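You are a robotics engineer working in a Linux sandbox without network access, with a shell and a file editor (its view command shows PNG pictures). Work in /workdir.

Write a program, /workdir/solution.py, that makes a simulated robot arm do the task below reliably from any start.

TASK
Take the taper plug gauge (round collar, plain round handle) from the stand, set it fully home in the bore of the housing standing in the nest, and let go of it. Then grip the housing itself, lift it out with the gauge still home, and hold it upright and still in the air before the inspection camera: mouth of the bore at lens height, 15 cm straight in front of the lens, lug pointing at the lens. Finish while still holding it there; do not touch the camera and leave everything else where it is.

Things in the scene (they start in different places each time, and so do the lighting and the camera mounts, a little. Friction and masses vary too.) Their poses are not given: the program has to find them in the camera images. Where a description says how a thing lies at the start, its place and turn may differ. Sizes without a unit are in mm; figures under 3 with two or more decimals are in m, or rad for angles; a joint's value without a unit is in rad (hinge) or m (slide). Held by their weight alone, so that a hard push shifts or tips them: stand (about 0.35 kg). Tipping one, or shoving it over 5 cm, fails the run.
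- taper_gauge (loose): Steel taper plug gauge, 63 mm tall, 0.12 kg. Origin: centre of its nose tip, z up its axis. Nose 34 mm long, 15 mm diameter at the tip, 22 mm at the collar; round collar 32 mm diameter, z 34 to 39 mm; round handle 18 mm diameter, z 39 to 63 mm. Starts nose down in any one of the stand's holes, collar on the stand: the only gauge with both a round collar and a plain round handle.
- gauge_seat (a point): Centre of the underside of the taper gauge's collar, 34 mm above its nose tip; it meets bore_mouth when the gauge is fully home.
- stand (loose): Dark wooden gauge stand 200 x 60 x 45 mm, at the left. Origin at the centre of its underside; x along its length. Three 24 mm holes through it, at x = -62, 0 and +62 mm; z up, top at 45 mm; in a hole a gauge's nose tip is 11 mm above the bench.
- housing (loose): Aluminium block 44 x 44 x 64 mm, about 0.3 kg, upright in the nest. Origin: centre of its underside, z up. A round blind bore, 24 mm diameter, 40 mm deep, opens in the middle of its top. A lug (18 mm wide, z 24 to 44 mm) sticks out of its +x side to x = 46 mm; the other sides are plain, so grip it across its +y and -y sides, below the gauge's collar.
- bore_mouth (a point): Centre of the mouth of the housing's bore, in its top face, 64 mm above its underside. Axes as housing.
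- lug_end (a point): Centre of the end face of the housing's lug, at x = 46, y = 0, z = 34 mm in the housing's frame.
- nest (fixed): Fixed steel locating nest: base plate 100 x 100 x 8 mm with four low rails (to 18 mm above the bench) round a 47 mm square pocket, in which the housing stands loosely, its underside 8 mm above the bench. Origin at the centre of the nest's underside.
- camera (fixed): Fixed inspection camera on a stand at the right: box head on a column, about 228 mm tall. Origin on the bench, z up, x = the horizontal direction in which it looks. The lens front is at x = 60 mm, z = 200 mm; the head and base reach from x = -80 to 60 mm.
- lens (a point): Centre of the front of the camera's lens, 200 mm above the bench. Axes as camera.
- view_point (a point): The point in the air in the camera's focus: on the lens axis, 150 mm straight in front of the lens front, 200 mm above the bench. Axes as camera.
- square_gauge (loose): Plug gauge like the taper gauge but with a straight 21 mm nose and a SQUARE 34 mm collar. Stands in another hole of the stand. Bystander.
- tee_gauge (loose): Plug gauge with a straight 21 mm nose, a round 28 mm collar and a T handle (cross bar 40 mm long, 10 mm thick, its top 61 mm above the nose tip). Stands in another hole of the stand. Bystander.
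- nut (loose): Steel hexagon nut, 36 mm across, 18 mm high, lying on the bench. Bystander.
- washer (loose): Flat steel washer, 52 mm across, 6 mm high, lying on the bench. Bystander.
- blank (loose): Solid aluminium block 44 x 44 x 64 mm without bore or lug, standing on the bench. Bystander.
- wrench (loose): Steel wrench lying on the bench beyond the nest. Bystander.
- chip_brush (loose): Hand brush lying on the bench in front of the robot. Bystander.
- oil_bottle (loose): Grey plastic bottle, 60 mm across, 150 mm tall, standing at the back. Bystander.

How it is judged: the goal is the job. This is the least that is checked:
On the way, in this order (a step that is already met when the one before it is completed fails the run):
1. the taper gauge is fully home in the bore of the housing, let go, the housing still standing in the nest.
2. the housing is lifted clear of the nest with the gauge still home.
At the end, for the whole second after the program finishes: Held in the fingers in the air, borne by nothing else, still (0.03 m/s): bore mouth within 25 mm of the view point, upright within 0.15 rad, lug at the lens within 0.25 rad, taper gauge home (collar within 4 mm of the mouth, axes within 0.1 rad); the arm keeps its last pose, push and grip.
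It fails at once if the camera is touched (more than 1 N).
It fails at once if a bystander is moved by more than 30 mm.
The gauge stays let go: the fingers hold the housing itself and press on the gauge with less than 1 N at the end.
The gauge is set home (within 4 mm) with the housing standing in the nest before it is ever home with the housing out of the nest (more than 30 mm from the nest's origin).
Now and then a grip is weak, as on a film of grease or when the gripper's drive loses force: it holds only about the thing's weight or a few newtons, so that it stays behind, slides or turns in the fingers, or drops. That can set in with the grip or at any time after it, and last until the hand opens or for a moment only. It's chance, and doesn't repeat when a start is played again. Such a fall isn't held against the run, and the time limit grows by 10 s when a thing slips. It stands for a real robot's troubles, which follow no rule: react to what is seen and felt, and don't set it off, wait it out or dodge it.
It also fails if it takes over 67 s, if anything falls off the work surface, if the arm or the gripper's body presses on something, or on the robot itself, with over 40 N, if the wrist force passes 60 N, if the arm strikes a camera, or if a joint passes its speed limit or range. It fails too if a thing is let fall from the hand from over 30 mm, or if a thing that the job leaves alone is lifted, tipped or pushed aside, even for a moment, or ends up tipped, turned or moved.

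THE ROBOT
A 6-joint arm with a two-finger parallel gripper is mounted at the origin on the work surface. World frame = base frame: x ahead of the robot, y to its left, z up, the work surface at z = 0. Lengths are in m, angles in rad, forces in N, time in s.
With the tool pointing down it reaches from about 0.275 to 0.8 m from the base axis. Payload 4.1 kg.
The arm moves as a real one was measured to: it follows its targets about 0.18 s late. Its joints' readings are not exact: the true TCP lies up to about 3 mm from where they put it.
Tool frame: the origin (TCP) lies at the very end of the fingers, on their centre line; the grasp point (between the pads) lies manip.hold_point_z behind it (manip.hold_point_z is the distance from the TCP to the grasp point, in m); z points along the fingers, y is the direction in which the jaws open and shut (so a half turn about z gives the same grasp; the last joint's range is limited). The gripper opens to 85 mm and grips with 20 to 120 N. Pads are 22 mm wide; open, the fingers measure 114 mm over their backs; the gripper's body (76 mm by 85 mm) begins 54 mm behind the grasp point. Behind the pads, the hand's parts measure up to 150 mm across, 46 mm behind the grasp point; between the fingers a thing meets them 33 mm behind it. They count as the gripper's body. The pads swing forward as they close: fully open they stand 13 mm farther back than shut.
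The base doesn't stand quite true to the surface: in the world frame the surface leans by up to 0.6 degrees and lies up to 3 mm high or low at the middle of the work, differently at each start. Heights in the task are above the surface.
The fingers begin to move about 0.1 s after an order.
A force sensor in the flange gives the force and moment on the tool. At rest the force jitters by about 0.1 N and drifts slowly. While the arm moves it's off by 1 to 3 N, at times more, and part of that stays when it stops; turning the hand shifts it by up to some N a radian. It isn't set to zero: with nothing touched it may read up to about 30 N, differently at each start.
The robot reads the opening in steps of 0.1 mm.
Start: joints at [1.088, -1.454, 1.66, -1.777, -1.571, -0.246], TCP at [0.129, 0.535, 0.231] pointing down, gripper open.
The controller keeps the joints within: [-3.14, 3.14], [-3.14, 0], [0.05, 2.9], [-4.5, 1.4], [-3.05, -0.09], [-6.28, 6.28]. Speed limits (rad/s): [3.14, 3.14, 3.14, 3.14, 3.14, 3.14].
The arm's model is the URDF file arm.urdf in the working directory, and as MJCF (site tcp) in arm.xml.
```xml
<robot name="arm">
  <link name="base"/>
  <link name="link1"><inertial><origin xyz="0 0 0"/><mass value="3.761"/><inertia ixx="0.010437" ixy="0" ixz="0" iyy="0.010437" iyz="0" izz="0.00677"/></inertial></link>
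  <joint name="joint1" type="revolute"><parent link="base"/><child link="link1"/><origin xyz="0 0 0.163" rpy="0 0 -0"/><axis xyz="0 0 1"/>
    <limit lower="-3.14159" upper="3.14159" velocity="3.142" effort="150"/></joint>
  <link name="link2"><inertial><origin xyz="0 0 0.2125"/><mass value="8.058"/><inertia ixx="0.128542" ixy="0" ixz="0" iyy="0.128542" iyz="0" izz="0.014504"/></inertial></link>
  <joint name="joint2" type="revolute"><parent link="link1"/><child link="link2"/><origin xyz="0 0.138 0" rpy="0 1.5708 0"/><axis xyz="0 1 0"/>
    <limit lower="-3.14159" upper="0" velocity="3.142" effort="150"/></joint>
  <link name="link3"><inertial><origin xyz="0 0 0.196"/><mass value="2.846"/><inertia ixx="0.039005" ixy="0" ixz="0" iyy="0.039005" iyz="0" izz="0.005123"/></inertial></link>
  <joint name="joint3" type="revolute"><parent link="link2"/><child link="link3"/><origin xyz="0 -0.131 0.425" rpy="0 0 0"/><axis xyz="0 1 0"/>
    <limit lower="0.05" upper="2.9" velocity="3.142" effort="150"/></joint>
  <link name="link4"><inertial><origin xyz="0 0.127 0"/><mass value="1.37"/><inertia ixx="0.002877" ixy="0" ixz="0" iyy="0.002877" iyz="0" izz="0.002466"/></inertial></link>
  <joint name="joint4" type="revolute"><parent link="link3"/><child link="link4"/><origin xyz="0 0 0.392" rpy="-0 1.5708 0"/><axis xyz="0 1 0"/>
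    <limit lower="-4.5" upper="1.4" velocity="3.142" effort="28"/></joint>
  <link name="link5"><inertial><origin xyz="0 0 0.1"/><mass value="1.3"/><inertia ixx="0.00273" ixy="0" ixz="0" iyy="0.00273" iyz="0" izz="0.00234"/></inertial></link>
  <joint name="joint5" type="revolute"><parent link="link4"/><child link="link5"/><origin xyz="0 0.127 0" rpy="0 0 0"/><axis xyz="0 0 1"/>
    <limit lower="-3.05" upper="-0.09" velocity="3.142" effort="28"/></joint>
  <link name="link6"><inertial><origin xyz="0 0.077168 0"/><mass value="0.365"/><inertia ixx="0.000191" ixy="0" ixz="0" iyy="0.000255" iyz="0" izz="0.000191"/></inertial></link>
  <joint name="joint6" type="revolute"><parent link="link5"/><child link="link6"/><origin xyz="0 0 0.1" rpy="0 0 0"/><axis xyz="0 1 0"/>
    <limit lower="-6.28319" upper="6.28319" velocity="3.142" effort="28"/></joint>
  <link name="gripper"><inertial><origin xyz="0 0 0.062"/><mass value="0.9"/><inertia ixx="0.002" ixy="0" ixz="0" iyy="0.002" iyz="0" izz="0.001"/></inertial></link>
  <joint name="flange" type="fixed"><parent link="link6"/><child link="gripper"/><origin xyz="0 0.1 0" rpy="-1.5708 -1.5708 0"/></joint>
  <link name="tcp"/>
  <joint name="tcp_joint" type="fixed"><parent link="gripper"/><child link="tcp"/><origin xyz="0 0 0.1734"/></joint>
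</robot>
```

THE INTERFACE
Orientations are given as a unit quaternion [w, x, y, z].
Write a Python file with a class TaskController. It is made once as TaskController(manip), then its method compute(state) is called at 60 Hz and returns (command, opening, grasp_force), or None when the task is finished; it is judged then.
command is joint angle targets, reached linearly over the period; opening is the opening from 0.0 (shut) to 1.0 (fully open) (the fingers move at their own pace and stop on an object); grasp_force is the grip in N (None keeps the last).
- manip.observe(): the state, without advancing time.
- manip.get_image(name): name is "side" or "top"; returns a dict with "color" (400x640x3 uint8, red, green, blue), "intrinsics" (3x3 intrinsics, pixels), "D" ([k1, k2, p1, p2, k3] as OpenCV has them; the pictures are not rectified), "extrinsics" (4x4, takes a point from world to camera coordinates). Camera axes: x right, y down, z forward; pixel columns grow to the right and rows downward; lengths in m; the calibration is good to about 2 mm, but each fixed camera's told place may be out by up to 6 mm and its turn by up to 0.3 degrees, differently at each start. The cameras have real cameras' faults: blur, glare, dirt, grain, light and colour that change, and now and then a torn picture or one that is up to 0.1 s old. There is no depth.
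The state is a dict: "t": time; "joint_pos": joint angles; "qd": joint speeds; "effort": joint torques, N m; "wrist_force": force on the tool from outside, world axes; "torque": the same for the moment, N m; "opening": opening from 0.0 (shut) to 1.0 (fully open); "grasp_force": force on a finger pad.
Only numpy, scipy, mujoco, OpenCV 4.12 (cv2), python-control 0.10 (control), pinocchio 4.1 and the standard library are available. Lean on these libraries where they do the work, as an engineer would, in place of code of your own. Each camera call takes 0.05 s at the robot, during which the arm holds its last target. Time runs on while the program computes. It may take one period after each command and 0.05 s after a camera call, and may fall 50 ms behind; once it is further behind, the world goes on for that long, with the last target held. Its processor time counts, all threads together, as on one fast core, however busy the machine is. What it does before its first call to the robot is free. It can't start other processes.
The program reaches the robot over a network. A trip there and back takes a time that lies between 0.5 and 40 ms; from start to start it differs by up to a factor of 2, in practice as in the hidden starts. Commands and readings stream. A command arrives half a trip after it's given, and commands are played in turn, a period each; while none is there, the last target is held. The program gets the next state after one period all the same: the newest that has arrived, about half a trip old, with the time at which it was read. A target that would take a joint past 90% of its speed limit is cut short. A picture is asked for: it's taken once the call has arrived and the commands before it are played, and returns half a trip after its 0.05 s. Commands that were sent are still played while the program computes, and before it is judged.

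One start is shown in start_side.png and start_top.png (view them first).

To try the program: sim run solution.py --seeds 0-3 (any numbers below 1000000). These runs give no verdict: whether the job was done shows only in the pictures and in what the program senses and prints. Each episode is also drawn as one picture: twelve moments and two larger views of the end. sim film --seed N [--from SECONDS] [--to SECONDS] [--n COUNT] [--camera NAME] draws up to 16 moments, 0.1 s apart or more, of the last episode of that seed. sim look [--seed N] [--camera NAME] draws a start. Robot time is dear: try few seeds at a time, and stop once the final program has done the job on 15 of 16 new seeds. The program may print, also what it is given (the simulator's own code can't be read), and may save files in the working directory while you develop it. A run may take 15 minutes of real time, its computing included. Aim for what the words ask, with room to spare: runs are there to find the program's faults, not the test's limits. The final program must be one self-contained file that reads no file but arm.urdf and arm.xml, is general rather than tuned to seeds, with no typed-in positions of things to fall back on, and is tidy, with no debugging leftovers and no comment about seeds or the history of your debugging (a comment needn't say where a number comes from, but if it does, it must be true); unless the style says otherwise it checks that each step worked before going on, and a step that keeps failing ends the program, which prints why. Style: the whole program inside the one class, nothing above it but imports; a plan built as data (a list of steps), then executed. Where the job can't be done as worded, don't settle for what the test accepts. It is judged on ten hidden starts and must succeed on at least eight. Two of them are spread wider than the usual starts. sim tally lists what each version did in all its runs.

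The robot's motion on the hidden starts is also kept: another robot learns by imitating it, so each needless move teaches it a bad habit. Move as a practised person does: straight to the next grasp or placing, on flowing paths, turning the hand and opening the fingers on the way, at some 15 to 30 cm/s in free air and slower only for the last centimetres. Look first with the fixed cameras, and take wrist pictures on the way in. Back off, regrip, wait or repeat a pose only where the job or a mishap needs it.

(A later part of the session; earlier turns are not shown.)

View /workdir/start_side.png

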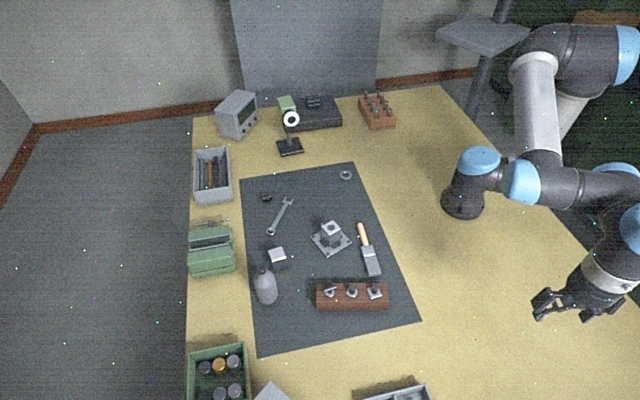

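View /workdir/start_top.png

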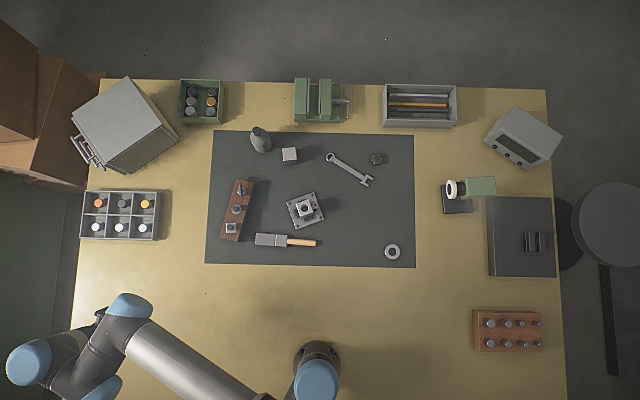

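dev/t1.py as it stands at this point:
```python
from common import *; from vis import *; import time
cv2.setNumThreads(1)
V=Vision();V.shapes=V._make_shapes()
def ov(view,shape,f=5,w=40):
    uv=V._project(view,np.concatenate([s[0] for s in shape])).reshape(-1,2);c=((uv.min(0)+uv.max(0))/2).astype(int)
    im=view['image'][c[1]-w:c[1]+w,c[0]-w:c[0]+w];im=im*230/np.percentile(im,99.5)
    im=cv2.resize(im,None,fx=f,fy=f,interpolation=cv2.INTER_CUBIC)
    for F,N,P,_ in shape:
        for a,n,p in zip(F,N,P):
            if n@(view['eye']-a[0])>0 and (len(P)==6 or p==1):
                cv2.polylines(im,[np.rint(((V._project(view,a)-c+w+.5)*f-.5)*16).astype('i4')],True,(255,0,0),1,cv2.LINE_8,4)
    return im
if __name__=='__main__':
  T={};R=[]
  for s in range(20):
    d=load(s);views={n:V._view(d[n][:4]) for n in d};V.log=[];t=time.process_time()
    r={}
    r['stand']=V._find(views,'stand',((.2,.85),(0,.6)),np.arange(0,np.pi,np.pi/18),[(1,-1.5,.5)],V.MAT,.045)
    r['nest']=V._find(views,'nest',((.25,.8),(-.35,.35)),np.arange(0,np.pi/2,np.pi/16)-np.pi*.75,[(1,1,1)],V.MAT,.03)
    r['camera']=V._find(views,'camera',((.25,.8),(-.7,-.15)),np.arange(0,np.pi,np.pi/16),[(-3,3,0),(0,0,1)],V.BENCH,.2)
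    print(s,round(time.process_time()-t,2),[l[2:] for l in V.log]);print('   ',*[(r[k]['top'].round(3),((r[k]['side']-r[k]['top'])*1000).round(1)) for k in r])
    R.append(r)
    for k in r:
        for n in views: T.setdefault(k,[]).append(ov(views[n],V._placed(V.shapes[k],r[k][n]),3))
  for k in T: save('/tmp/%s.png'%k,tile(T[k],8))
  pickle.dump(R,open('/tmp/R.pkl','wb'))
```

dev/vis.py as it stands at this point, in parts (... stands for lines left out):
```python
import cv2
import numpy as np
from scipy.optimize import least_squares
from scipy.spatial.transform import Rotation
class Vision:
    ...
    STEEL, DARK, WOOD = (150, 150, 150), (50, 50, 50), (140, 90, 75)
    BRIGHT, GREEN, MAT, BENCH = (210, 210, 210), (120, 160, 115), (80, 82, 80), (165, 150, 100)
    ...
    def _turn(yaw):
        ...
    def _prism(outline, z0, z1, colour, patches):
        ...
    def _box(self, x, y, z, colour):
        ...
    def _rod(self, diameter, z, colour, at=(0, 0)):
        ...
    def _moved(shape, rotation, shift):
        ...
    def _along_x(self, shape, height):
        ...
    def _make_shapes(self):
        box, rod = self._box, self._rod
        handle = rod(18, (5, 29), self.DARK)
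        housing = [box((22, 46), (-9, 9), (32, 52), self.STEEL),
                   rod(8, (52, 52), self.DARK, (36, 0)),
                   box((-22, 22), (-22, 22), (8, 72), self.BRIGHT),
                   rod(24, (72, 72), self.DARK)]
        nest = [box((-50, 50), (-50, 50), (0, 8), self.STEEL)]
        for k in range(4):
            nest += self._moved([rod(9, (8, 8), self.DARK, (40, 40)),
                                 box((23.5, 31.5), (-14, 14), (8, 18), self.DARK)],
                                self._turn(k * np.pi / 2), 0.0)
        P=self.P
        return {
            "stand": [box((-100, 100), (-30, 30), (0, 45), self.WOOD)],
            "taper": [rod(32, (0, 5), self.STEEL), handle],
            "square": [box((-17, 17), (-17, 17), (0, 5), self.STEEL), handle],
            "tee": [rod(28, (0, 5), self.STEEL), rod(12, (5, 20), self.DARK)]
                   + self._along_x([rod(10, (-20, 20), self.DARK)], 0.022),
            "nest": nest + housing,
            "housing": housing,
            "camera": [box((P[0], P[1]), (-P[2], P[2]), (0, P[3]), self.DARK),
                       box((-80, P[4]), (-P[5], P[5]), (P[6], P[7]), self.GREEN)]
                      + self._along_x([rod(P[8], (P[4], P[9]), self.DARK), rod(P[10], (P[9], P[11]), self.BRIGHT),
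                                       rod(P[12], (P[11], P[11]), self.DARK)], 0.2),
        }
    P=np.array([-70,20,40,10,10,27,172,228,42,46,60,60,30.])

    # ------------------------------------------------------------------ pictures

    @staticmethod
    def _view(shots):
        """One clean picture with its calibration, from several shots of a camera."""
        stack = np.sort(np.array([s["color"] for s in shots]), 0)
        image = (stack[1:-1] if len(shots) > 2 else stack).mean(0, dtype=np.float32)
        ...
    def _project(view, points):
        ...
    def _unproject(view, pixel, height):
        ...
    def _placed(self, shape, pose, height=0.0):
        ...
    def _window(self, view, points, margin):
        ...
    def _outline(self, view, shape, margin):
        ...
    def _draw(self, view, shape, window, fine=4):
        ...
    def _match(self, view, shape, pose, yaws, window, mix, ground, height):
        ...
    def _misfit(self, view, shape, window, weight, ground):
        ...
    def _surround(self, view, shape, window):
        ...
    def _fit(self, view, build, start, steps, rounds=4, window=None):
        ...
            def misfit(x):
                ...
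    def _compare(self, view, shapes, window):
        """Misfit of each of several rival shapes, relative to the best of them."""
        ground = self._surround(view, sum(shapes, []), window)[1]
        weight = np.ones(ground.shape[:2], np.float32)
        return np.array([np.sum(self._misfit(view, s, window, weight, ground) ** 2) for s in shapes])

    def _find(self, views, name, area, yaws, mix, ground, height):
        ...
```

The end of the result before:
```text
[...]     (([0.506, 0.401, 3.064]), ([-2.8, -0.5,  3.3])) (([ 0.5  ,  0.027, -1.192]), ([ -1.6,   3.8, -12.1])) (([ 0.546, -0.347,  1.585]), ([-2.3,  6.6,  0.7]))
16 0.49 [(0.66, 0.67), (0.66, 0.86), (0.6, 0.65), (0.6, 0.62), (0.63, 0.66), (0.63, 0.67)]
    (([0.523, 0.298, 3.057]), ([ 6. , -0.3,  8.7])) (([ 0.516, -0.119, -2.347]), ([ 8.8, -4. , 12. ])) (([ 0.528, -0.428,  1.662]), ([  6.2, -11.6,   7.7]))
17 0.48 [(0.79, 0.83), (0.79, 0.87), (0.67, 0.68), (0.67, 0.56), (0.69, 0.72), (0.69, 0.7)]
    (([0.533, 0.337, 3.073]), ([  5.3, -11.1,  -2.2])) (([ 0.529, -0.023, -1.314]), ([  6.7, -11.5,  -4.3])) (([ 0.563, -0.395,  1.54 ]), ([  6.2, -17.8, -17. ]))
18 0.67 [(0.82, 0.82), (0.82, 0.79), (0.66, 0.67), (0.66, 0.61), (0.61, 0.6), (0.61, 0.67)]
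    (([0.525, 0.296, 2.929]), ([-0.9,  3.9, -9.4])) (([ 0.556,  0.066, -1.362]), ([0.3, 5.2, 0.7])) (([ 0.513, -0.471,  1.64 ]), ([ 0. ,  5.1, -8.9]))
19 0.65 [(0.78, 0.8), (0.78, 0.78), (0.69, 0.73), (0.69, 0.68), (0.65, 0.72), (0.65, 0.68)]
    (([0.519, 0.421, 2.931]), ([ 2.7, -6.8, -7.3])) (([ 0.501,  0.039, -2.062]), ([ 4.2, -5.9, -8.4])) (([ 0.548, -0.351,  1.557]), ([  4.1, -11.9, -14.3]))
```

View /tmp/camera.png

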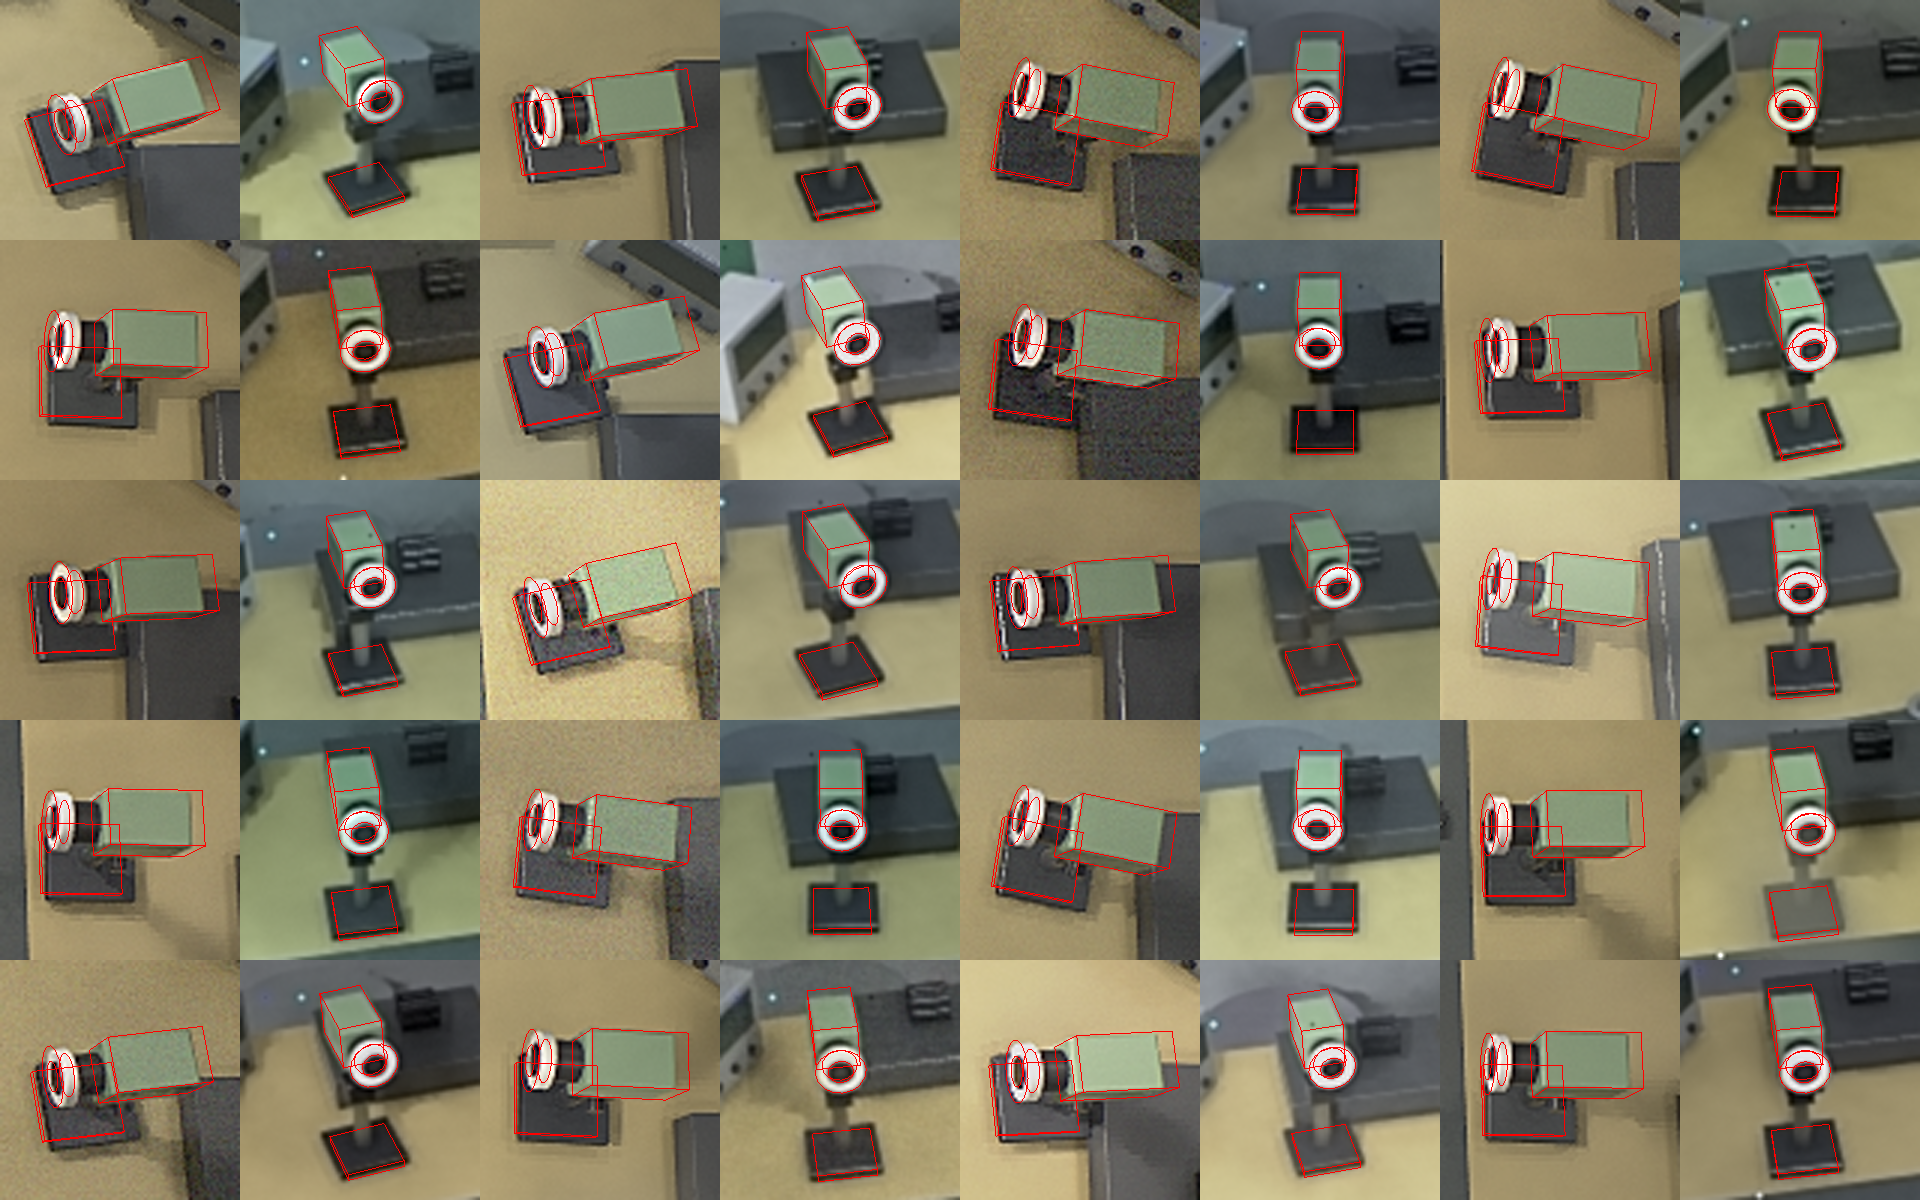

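```bash
cd /workdir/dev; sed -i 's/box((-80, P\[4\])/box((P[13], P[4])/; s/P=np.array(.*/P=np.array([-80,20,45,10,10,27,172,228,42,46,60,60,30.,-70])/' vis.py; cat > t2.py <<'E'
from t1 import *
R=pickle.load(open('/tmp/R.pkl','rb'))
VS=[{n:V._view(d[n]) for n in d} for d in map(load,range(20))]
free=[0,1,2,3,4,5,8,9,10,12,13]
for it in range(8):
    H=0;g=0
    P0=V.P.copy()
    def sh(P): V.P=P; return V._make_shapes()['camera']
    S0=sh(P0);Sp=[(sh(P0+np.eye(14)[i]),sh(P0-np.eye(14)[i])) for i in free]
    for vs,r in zip(VS,R):
        for n,v in vs.items():
            p=r['camera'][n]=V._fit(v,lambda p:V._placed(S0,p),r['camera'][n],(.0015,.0015,.025),2)
            win=V._outline(v,V._placed(S0,p),5);w,gr=V._surround(v,V._placed(S0,p),win)
            m=lambda S,p:V._misfit(v,V._placed(S,p),win,w,gr).ravel()
            r0=m(S0,p);J=np.array([(m(a,p)-m(b,p))/2 for a,b in Sp]).T
            Jp=np.array([m(S0,p+d)-m(S0,p-d) for d in np.diag([.001,.001,.012])]).T
            J-=Jp@np.linalg.lstsq(Jp,J,rcond=None)[0]
            H=H+J.T@J/r0.var();g=g-J.T@r0/r0.var()
    P0[free]+=1.5*np.linalg.solve(H,g);V.P=P0;print(P0.round(1))
print(np.mean([r['camera']['side']-r['camera']['top']-r['nest']['side']+r['nest']['top'] for r in R],0))
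E
export OMP_NUM_THREADS=1 OPENBLAS_NUM_THREADS=1; python t2.py; python -c "
import cv2,numpy as np
cv2.imwrite('/tmp/a.png',np.vstack([cv2.imread('/tmp/nest.png')[:720],cv2.imread('/tmp/stand.png')[:720]]))"
```

View /tmp/a.png

```text
[-82.   19.3  48.   10.8  14.9  26.8 172.  228.   40.6  45.8  55.6  60.
  30.4 -62.9]
[-82.9  17.9  49.3  10.5  18.8  26.6 172.  228.   40.9  46.8  54.9  60.
  30.5 -63. ]
[-82.3  18.1  49.3  10.5  19.7  26.6 172.  228.   41.6  47.6  55.4  60.
  30.8 -62. ]
[-81.3  18.5  49.2  11.3  19.9  26.5 172.  228.   41.8  47.9  55.4  60.
  30.9 -62.3]
[-80.9  18.7  49.1  11.6  19.9  26.6 172.  228.   41.6  47.9  55.3  60.
  31.1 -61.9]
[-80.3  18.9  49.1  12.   19.8  26.6 172.  228.   41.6  48.   55.3  60.
  31.2 -62.1]
[-80.5  18.8  49.2  12.   19.8  26.6 172.  228.   41.5  47.9  55.2  60.
  31.3 -62. ]
[-80.5  18.8  49.1  12.   19.8  26.6 172.  228.   41.5  48.   55.2  60.
  31.2 -62.1]
[0.00038634 0.00046426 0.00459754]
```

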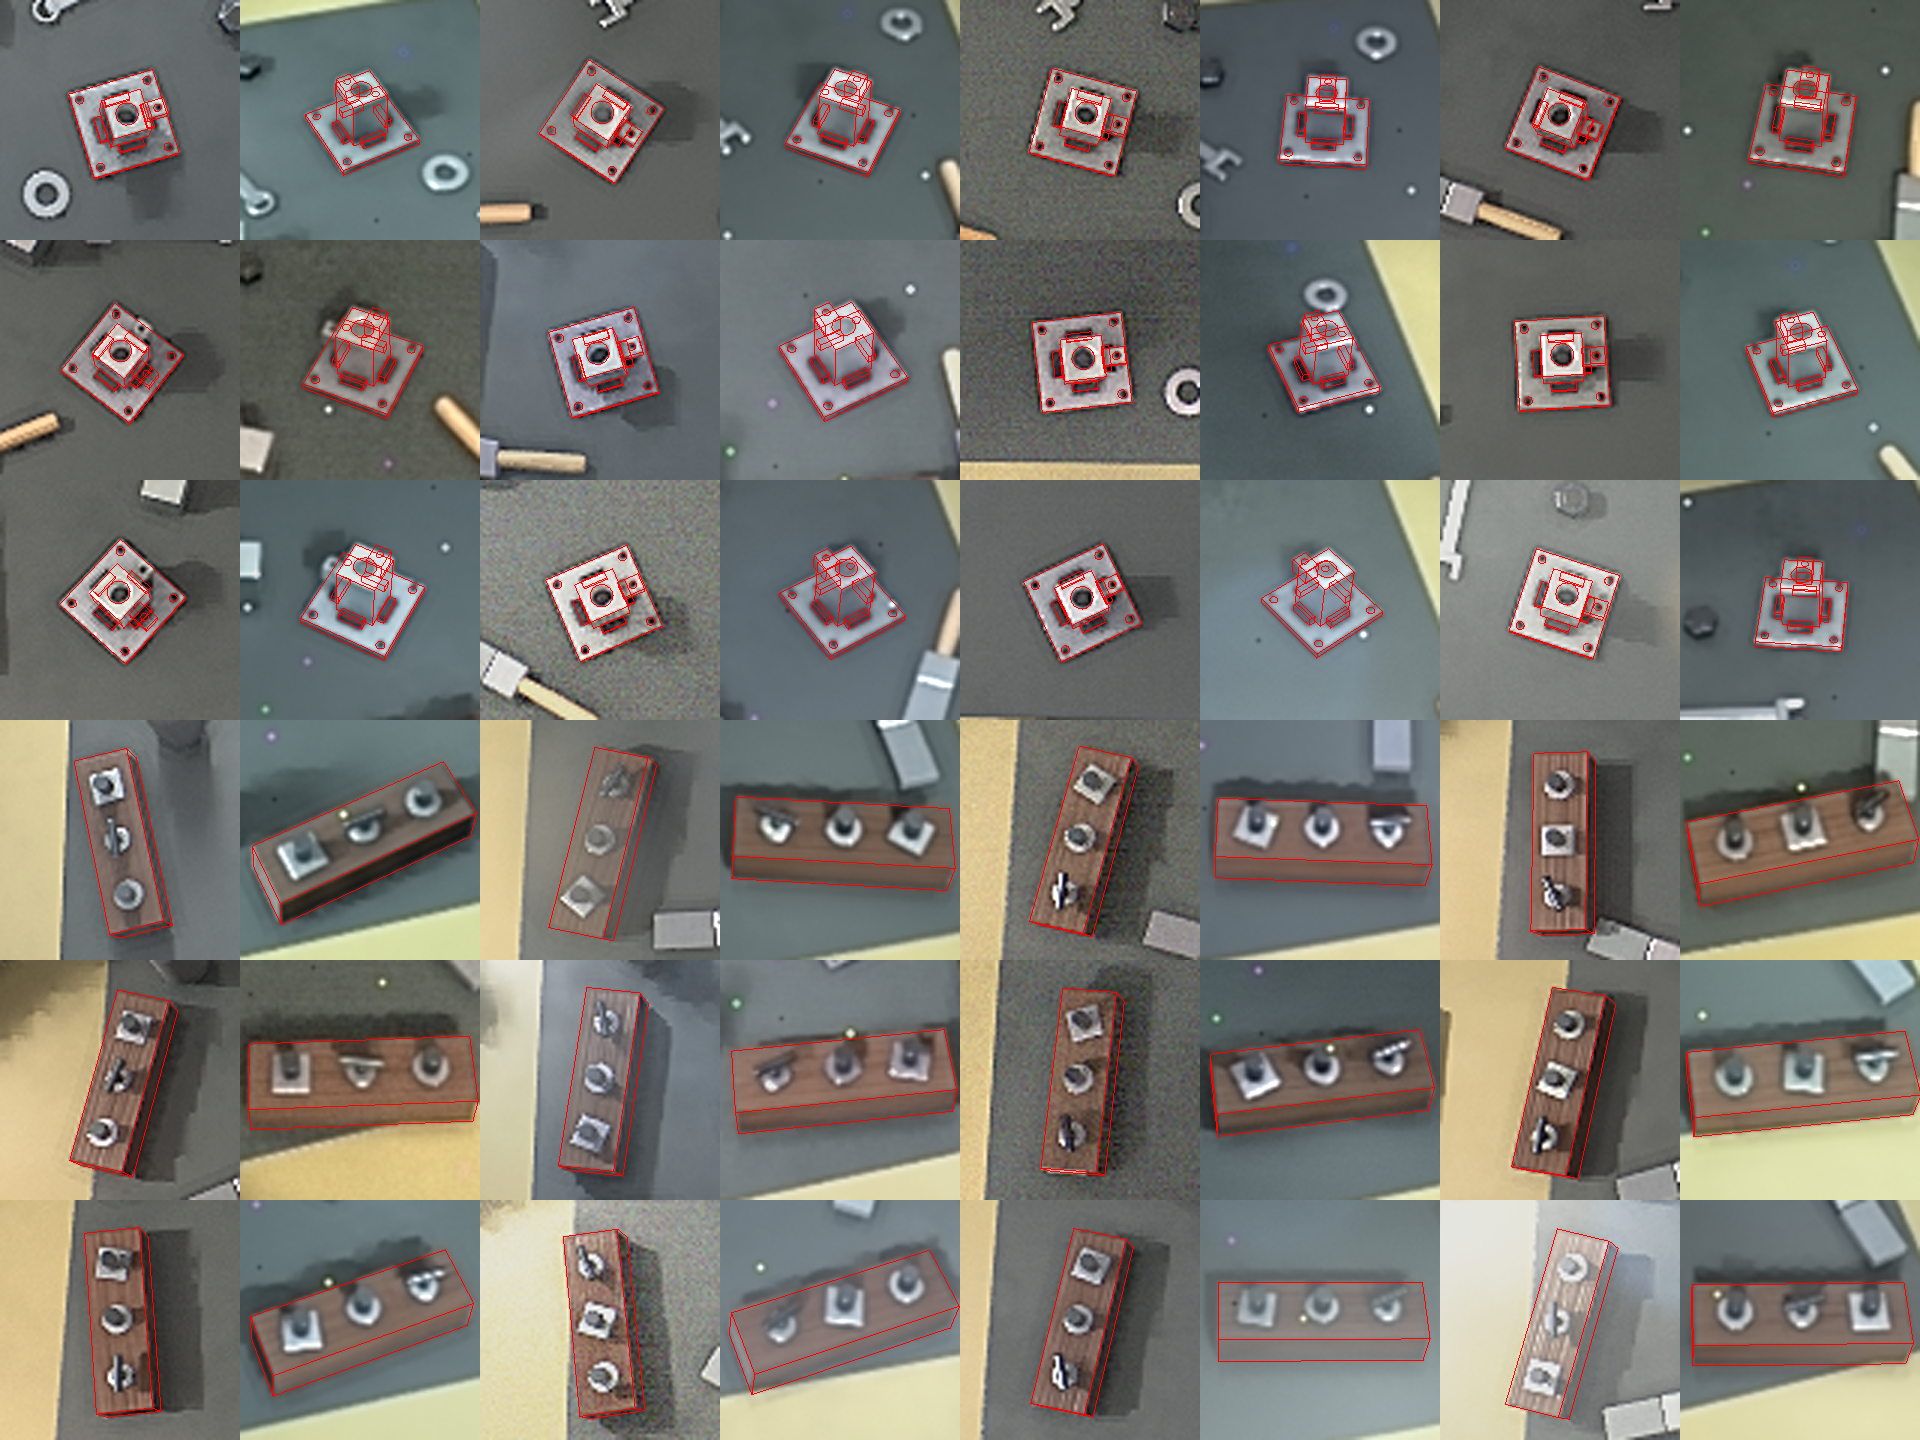

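```bash
cd /workdir/dev; python - <<'E'
s=open('vis.py').read()
a=s.index('        P=self.P');b=s.index('    # ------------------------------------------------------------------ pictures')
s=s[:a]+'''        stand = [box((-100, 100), (-30, 30), (0, 45), self.WOOD)]
        taper = [rod(32, (0, 5), self.STEEL), handle]
        optics = [rod(42, (20, 48), self.DARK), rod(56, (48, 60), self.BRIGHT), rod(32, (60, 60), self.DARK)]
        return {
            "block": stand,
            "stand": stand + sum((self._placed(taper, (x, 0, 0), 0.045) for x in self.HOLES), []),
            "taper": taper,
            "square": [box((-17, 17), (-17, 17), (0, 5), self.STEEL), handle],
            "tee": [rod(28, (0, 5), self.STEEL), rod(12, (5, 20), self.DARK)]
                   + self._along_x([rod(10, (-20, 20), self.DARK)], 0.022),
            "nest": nest + housing,
            "housing": housing,
            "camera": [box((-80, 20), (-50, 50), (0, 12), self.DARK),
                       box((-62, 20), (-27, 27), (172, 228), self.GREEN)] + self._along_x(optics, 0.2),
        }
    HOLES = (-0.062, 0.0, 0.062)

'''+s[b:]
s+='''
    def _pick_gauge(self, views, stand):
        """Which hole holds the taper gauge, and how clearly."""
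        kinds = {"taper": [0.0], "square": np.arange(6) * np.pi / 12, "tee": np.arange(10) * np.pi / 10}
        cost = np.zeros((3, 3))
        for i, x in enumerate(self.HOLES):
            total = 0.0
            for key, view in views.items():
                at = stand[key][:2] + self._turn(stand[key][2])[:2, 0] * x
                block = self._placed(self.shapes["block"], stand[key])
                rivals = [self._placed(self.shapes[kind], (*at, yaw), 0.045)
                          for kind, yaws in kinds.items() for yaw in yaws]
                window = self._outline(view, sum(rivals, []), 0)
                total = total + np.log(self._compare(view, [block + r for r in rivals], window))
            cost[i] = [part.min() for part in np.split(total, np.cumsum([len(y) for y in kinds.values()])[:-1])]
        ranked = sorted((cost[range(3), order].sum(), order.index(0)) for order in permutations(range(3)))
        self.cost=cost
        return ranked[0][1], next(c for c, hole in ranked if hole != ranked[0][1]) - ranked[0][0]

    def _pick_lug(self, views, nest):
        total = 0.0
        for key, view in views.items():
            rivals = [self._placed(self.shapes["nest"], nest[key] + (0, 0, k * np.pi / 2)) for k in range(4)]
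            total = total + np.log(self._compare(view, rivals, self._outline(view, sum(rivals, []), 1)))
        return int(total.argmin()), np.diff(np.sort(total))[0]
'''
s=s.replace('import cv2\n','from itertools import permutations\nimport cv2\n')
s=s.replace('''        ground = self._surround(view, sum(shapes, []), window)[1]
        weight = np.ones(ground.shape[:2], np.float32)
''','''        weight, ground = self._surround(view, shapes[0], window)
''')
open('vis.py','w').write(s)
E
cat > t3.py <<'E'
from t1 import *
T=[];U=[]
for s in range(20):
    d=load(s);views={n:V._view(d[n][:3]) for n in d};V.log=[];t=time.process_time()
    st=V._find(views,'stand',((.2,.85),(0,.6)),np.arange(0,np.pi,np.pi/18)-np.pi/2,[(1,-1.5,.5)],V.MAT,.045)
    ne=V._find(views,'nest',((.25,.8),(-.35,.35)),np.arange(0,np.pi/2,np.pi/16)+1,[(1,1,1)],V.MAT,.03)
    t1=time.process_time()
    h,m=V._pick_gauge(views,st);k,m2=V._pick_lug(views,ne)
    t2=time.process_time()
    out=[];G={};H={}
    for n,v in views.items():
        at=st[n][:2]+V._turn(st[n][2])[:2,0]*V.HOLES[h];bl=V._placed(V.shapes['block'],st[n])
        g=lambda p:V._placed(V.shapes['taper'],(*p,0),.045)
        G[n]=V._fit(v,lambda p:bl+g(p),at,(.0015,.0015),window=V._outline(v,g(at),2))
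        p0=V._fit(v,lambda p:V._placed(V.shapes['nest'],p),ne[n]+(0,0,k*np.pi/2),(.0015,.0015,.025))
        pl=V._placed(V.shapes['nest'][:-4],p0)
        H[n]=V._fit(v,lambda p:pl+V._placed(V.shapes['housing'],p),p0,(.0015,.0015,.05),window=V._outline(v,V._placed(V.shapes['housing'],p0),2))
        out+=[((G[n]-at)*1e3).round(1),((H[n]-p0)*1e3).round(1)]
        T.append(ov(v,bl+g(G[n]),3));U.append(ov(v,V._placed(V.shapes['housing'],H[n]),5,24))
    print(s,round(t1-t,2),round(t2-t1,2),h,round(m,2),round(m2,2),*out,((G['side']-G['top']-H['side'][:2]+H['top'][:2])*1e3).round(1),[l[3] for l in V.log])
save('/tmp/a.png',tile(T,8));save('/tmp/b.png',tile(U,8))
E
export OMP_NUM_THREADS=1 OPENBLAS_NUM_THREADS=1; python t3.py
```

View /tmp/a.png

View /tmp/b.png

```text
0 0.55 0.16 0 1.13 0.02 [ 0.  -0.2] [ 0.7 -0.6 -6.3] [ 0.9 -0.1] [-0.1  0.3 -3.5] [ 1.3 -1.4] [0.87, 0.83, 0.62, 0.43]
1 0.45 0.15 1 1.35 0.02 [-0.  -0.4] [ 0.2 -0.1 -4.3] [-0.2 -0.5] [ 0.7 -0.6  8.6] [-3.5 -4.7] [0.88, 0.93, 0.72, 0.63]
2 0.44 0.15 1 0.67 0.04 [-0.1  0.1] [-0.  -0.3 -3.7] [ 0.2 -0.3] [ -0.4  -0.4 -14.1] [-2.6 -7.1] [0.72, 0.92, 0.67, 0.58]
3 0.41 0.16 2 0.87 0.07 [-0.1 -0.2] [ 0.3  0.7 -9. ] [-0.3  0. ] [  0.1  -0.3 -28.3] [-0.9 -1.9] [0.84, 0.93, 0.66, 0.63]
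4 0.43 0.15 0 0.93 0.14 [0.  0.3] [  0.2   0.1 -10.4] [ 0.2 -0.2] [-0.1 -0.8  7.7] [-3.6 -1. ] [0.88, 0.89, 0.65, 0.62]
5 0.49 0.15 1 0.7 0.11 [-0.4  0.1] [ 0.2 -0.  -8.7] [-0.4 -1. ] [-0.6 -0.4 -4.3] [-2.1 -1.8] [0.85, 0.89, 0.62, 0.6]
6 0.46 0.16 1 1.01 0.11 [-0.5 -0.5] [ -0.    0.3 -16.6] [-0.5 -1.1] [ -0.6   2.3 -44.1] [2.6 0.8] [0.65, 0.88, 0.77, 0.6]
7 0.45 0.15 2 1.03 0.05 [0.3 0.1] [-0.1 -0.1 10.6] [-0.5 -0.6] [-0.4 -0.7 -9.4] [-1.7 -2.8] [0.9, 0.9, 0.69, 0.64]
8 0.44 0.15 1 0.76 0.15 [0.1 0. ] [ 0.2  0.3 -2.1] [-0.  -0.2] [ 0.1 -0.6  3.1] [-0.9 -0.1] [0.89, 0.92, 0.68, 0.69]
9 0.51 0.17 0 1.31 0.08 [ 0.1 -0.5] [  0.6   0.  -17.4] [0.1 0. ] [-0.1  0.2  4.9] [-2.1 -3.7] [0.71, 0.91, 0.67, 0.55]
10 0.49 0.16 1 1.19 0.07 [ 0.4 -0.8] [  0.2   0.1 -18.4] [-0.1 -0.8] [ 0.1 -0.4 -3.2] [-2.2 -0.6] [0.89, 0.91, 0.71, 0.59]
11 0.44 0.15 2 1.11 0.11 [-0.6 -0.1] [-0.1  0.1  2.5] [-0.5 -0.4] [0.4 0.7 9.9] [-1.5 -1.2] [0.81, 0.87, 0.66, 0.63]
12 0.39 0.12 0 1.73 0.14 [0.5 0.1] [0.5 0.1 1.8] [ 0.  -0.3] [-0.4 -0.3  2. ] [-3.5  3.6] [0.85, 0.83, 0.7, 0.67]
13 0.52 0.15 0 1.18 0.03 [0.1 0.2] [ 0.3  0.  -4.3] [-0.2 -0.1] [ -0.2  -0.5 -12.8] [-1.4 -2.2] [0.69, 0.88, 0.66, 0.65]
14 0.49 0.18 1 1.72 0.03 [-0.1  0.3] [ 0.2  0.4 -1.3] [ 0.  -0.1] [ -0.4  -0.6 -22.2] [-0.1  0.6] [0.86, 0.91, 0.63, 0.54]
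15 0.48 0.18 0 1.26 0.02 [-0.2  0.2] [-0.  -0.3 10.9] [ 0. -0.] [-0.5 -0.2  1.5] [-1.  -4.3] [0.88, 0.91, 0.66, 0.58]
16 0.53 0.18 0 0.99 0.08 [ 0.1 -0.2] [ 0.   0.1 -5.2] [-0.4 -0.8] [-0.8 -0.8  1.5] [-2.2  3.1] [0.74, 0.92, 0.66, 0.6]
17 0.48 0.17 2 0.91 0.13 [ 0.4 -0.3] [-0.   0.4  8.7] [-0.1 -0.7] [-0.1 -0.6  2.5] [-1.8 -1.1] [0.89, 0.91, 0.66, 0.54]
18 0.43 0.16 2 0.82 0.1 [ 0.1 -0.1] [-0.3 -0.5 27.7] [-0.1  0.1] [-0.8 -0.2  0.1] [-1.3 -1.6] [0.89, 0.9, 0.66, 0.59]
19 0.45 0.17 0 1.06 0.06 [-0.   0.8] [ 0.1  0.  -0.2] [-0.2 -0.2] [ 0.2 -0.1  1.9] [-1.  -1.6] [0.86, 0.9, 0.71, 0.66]
```

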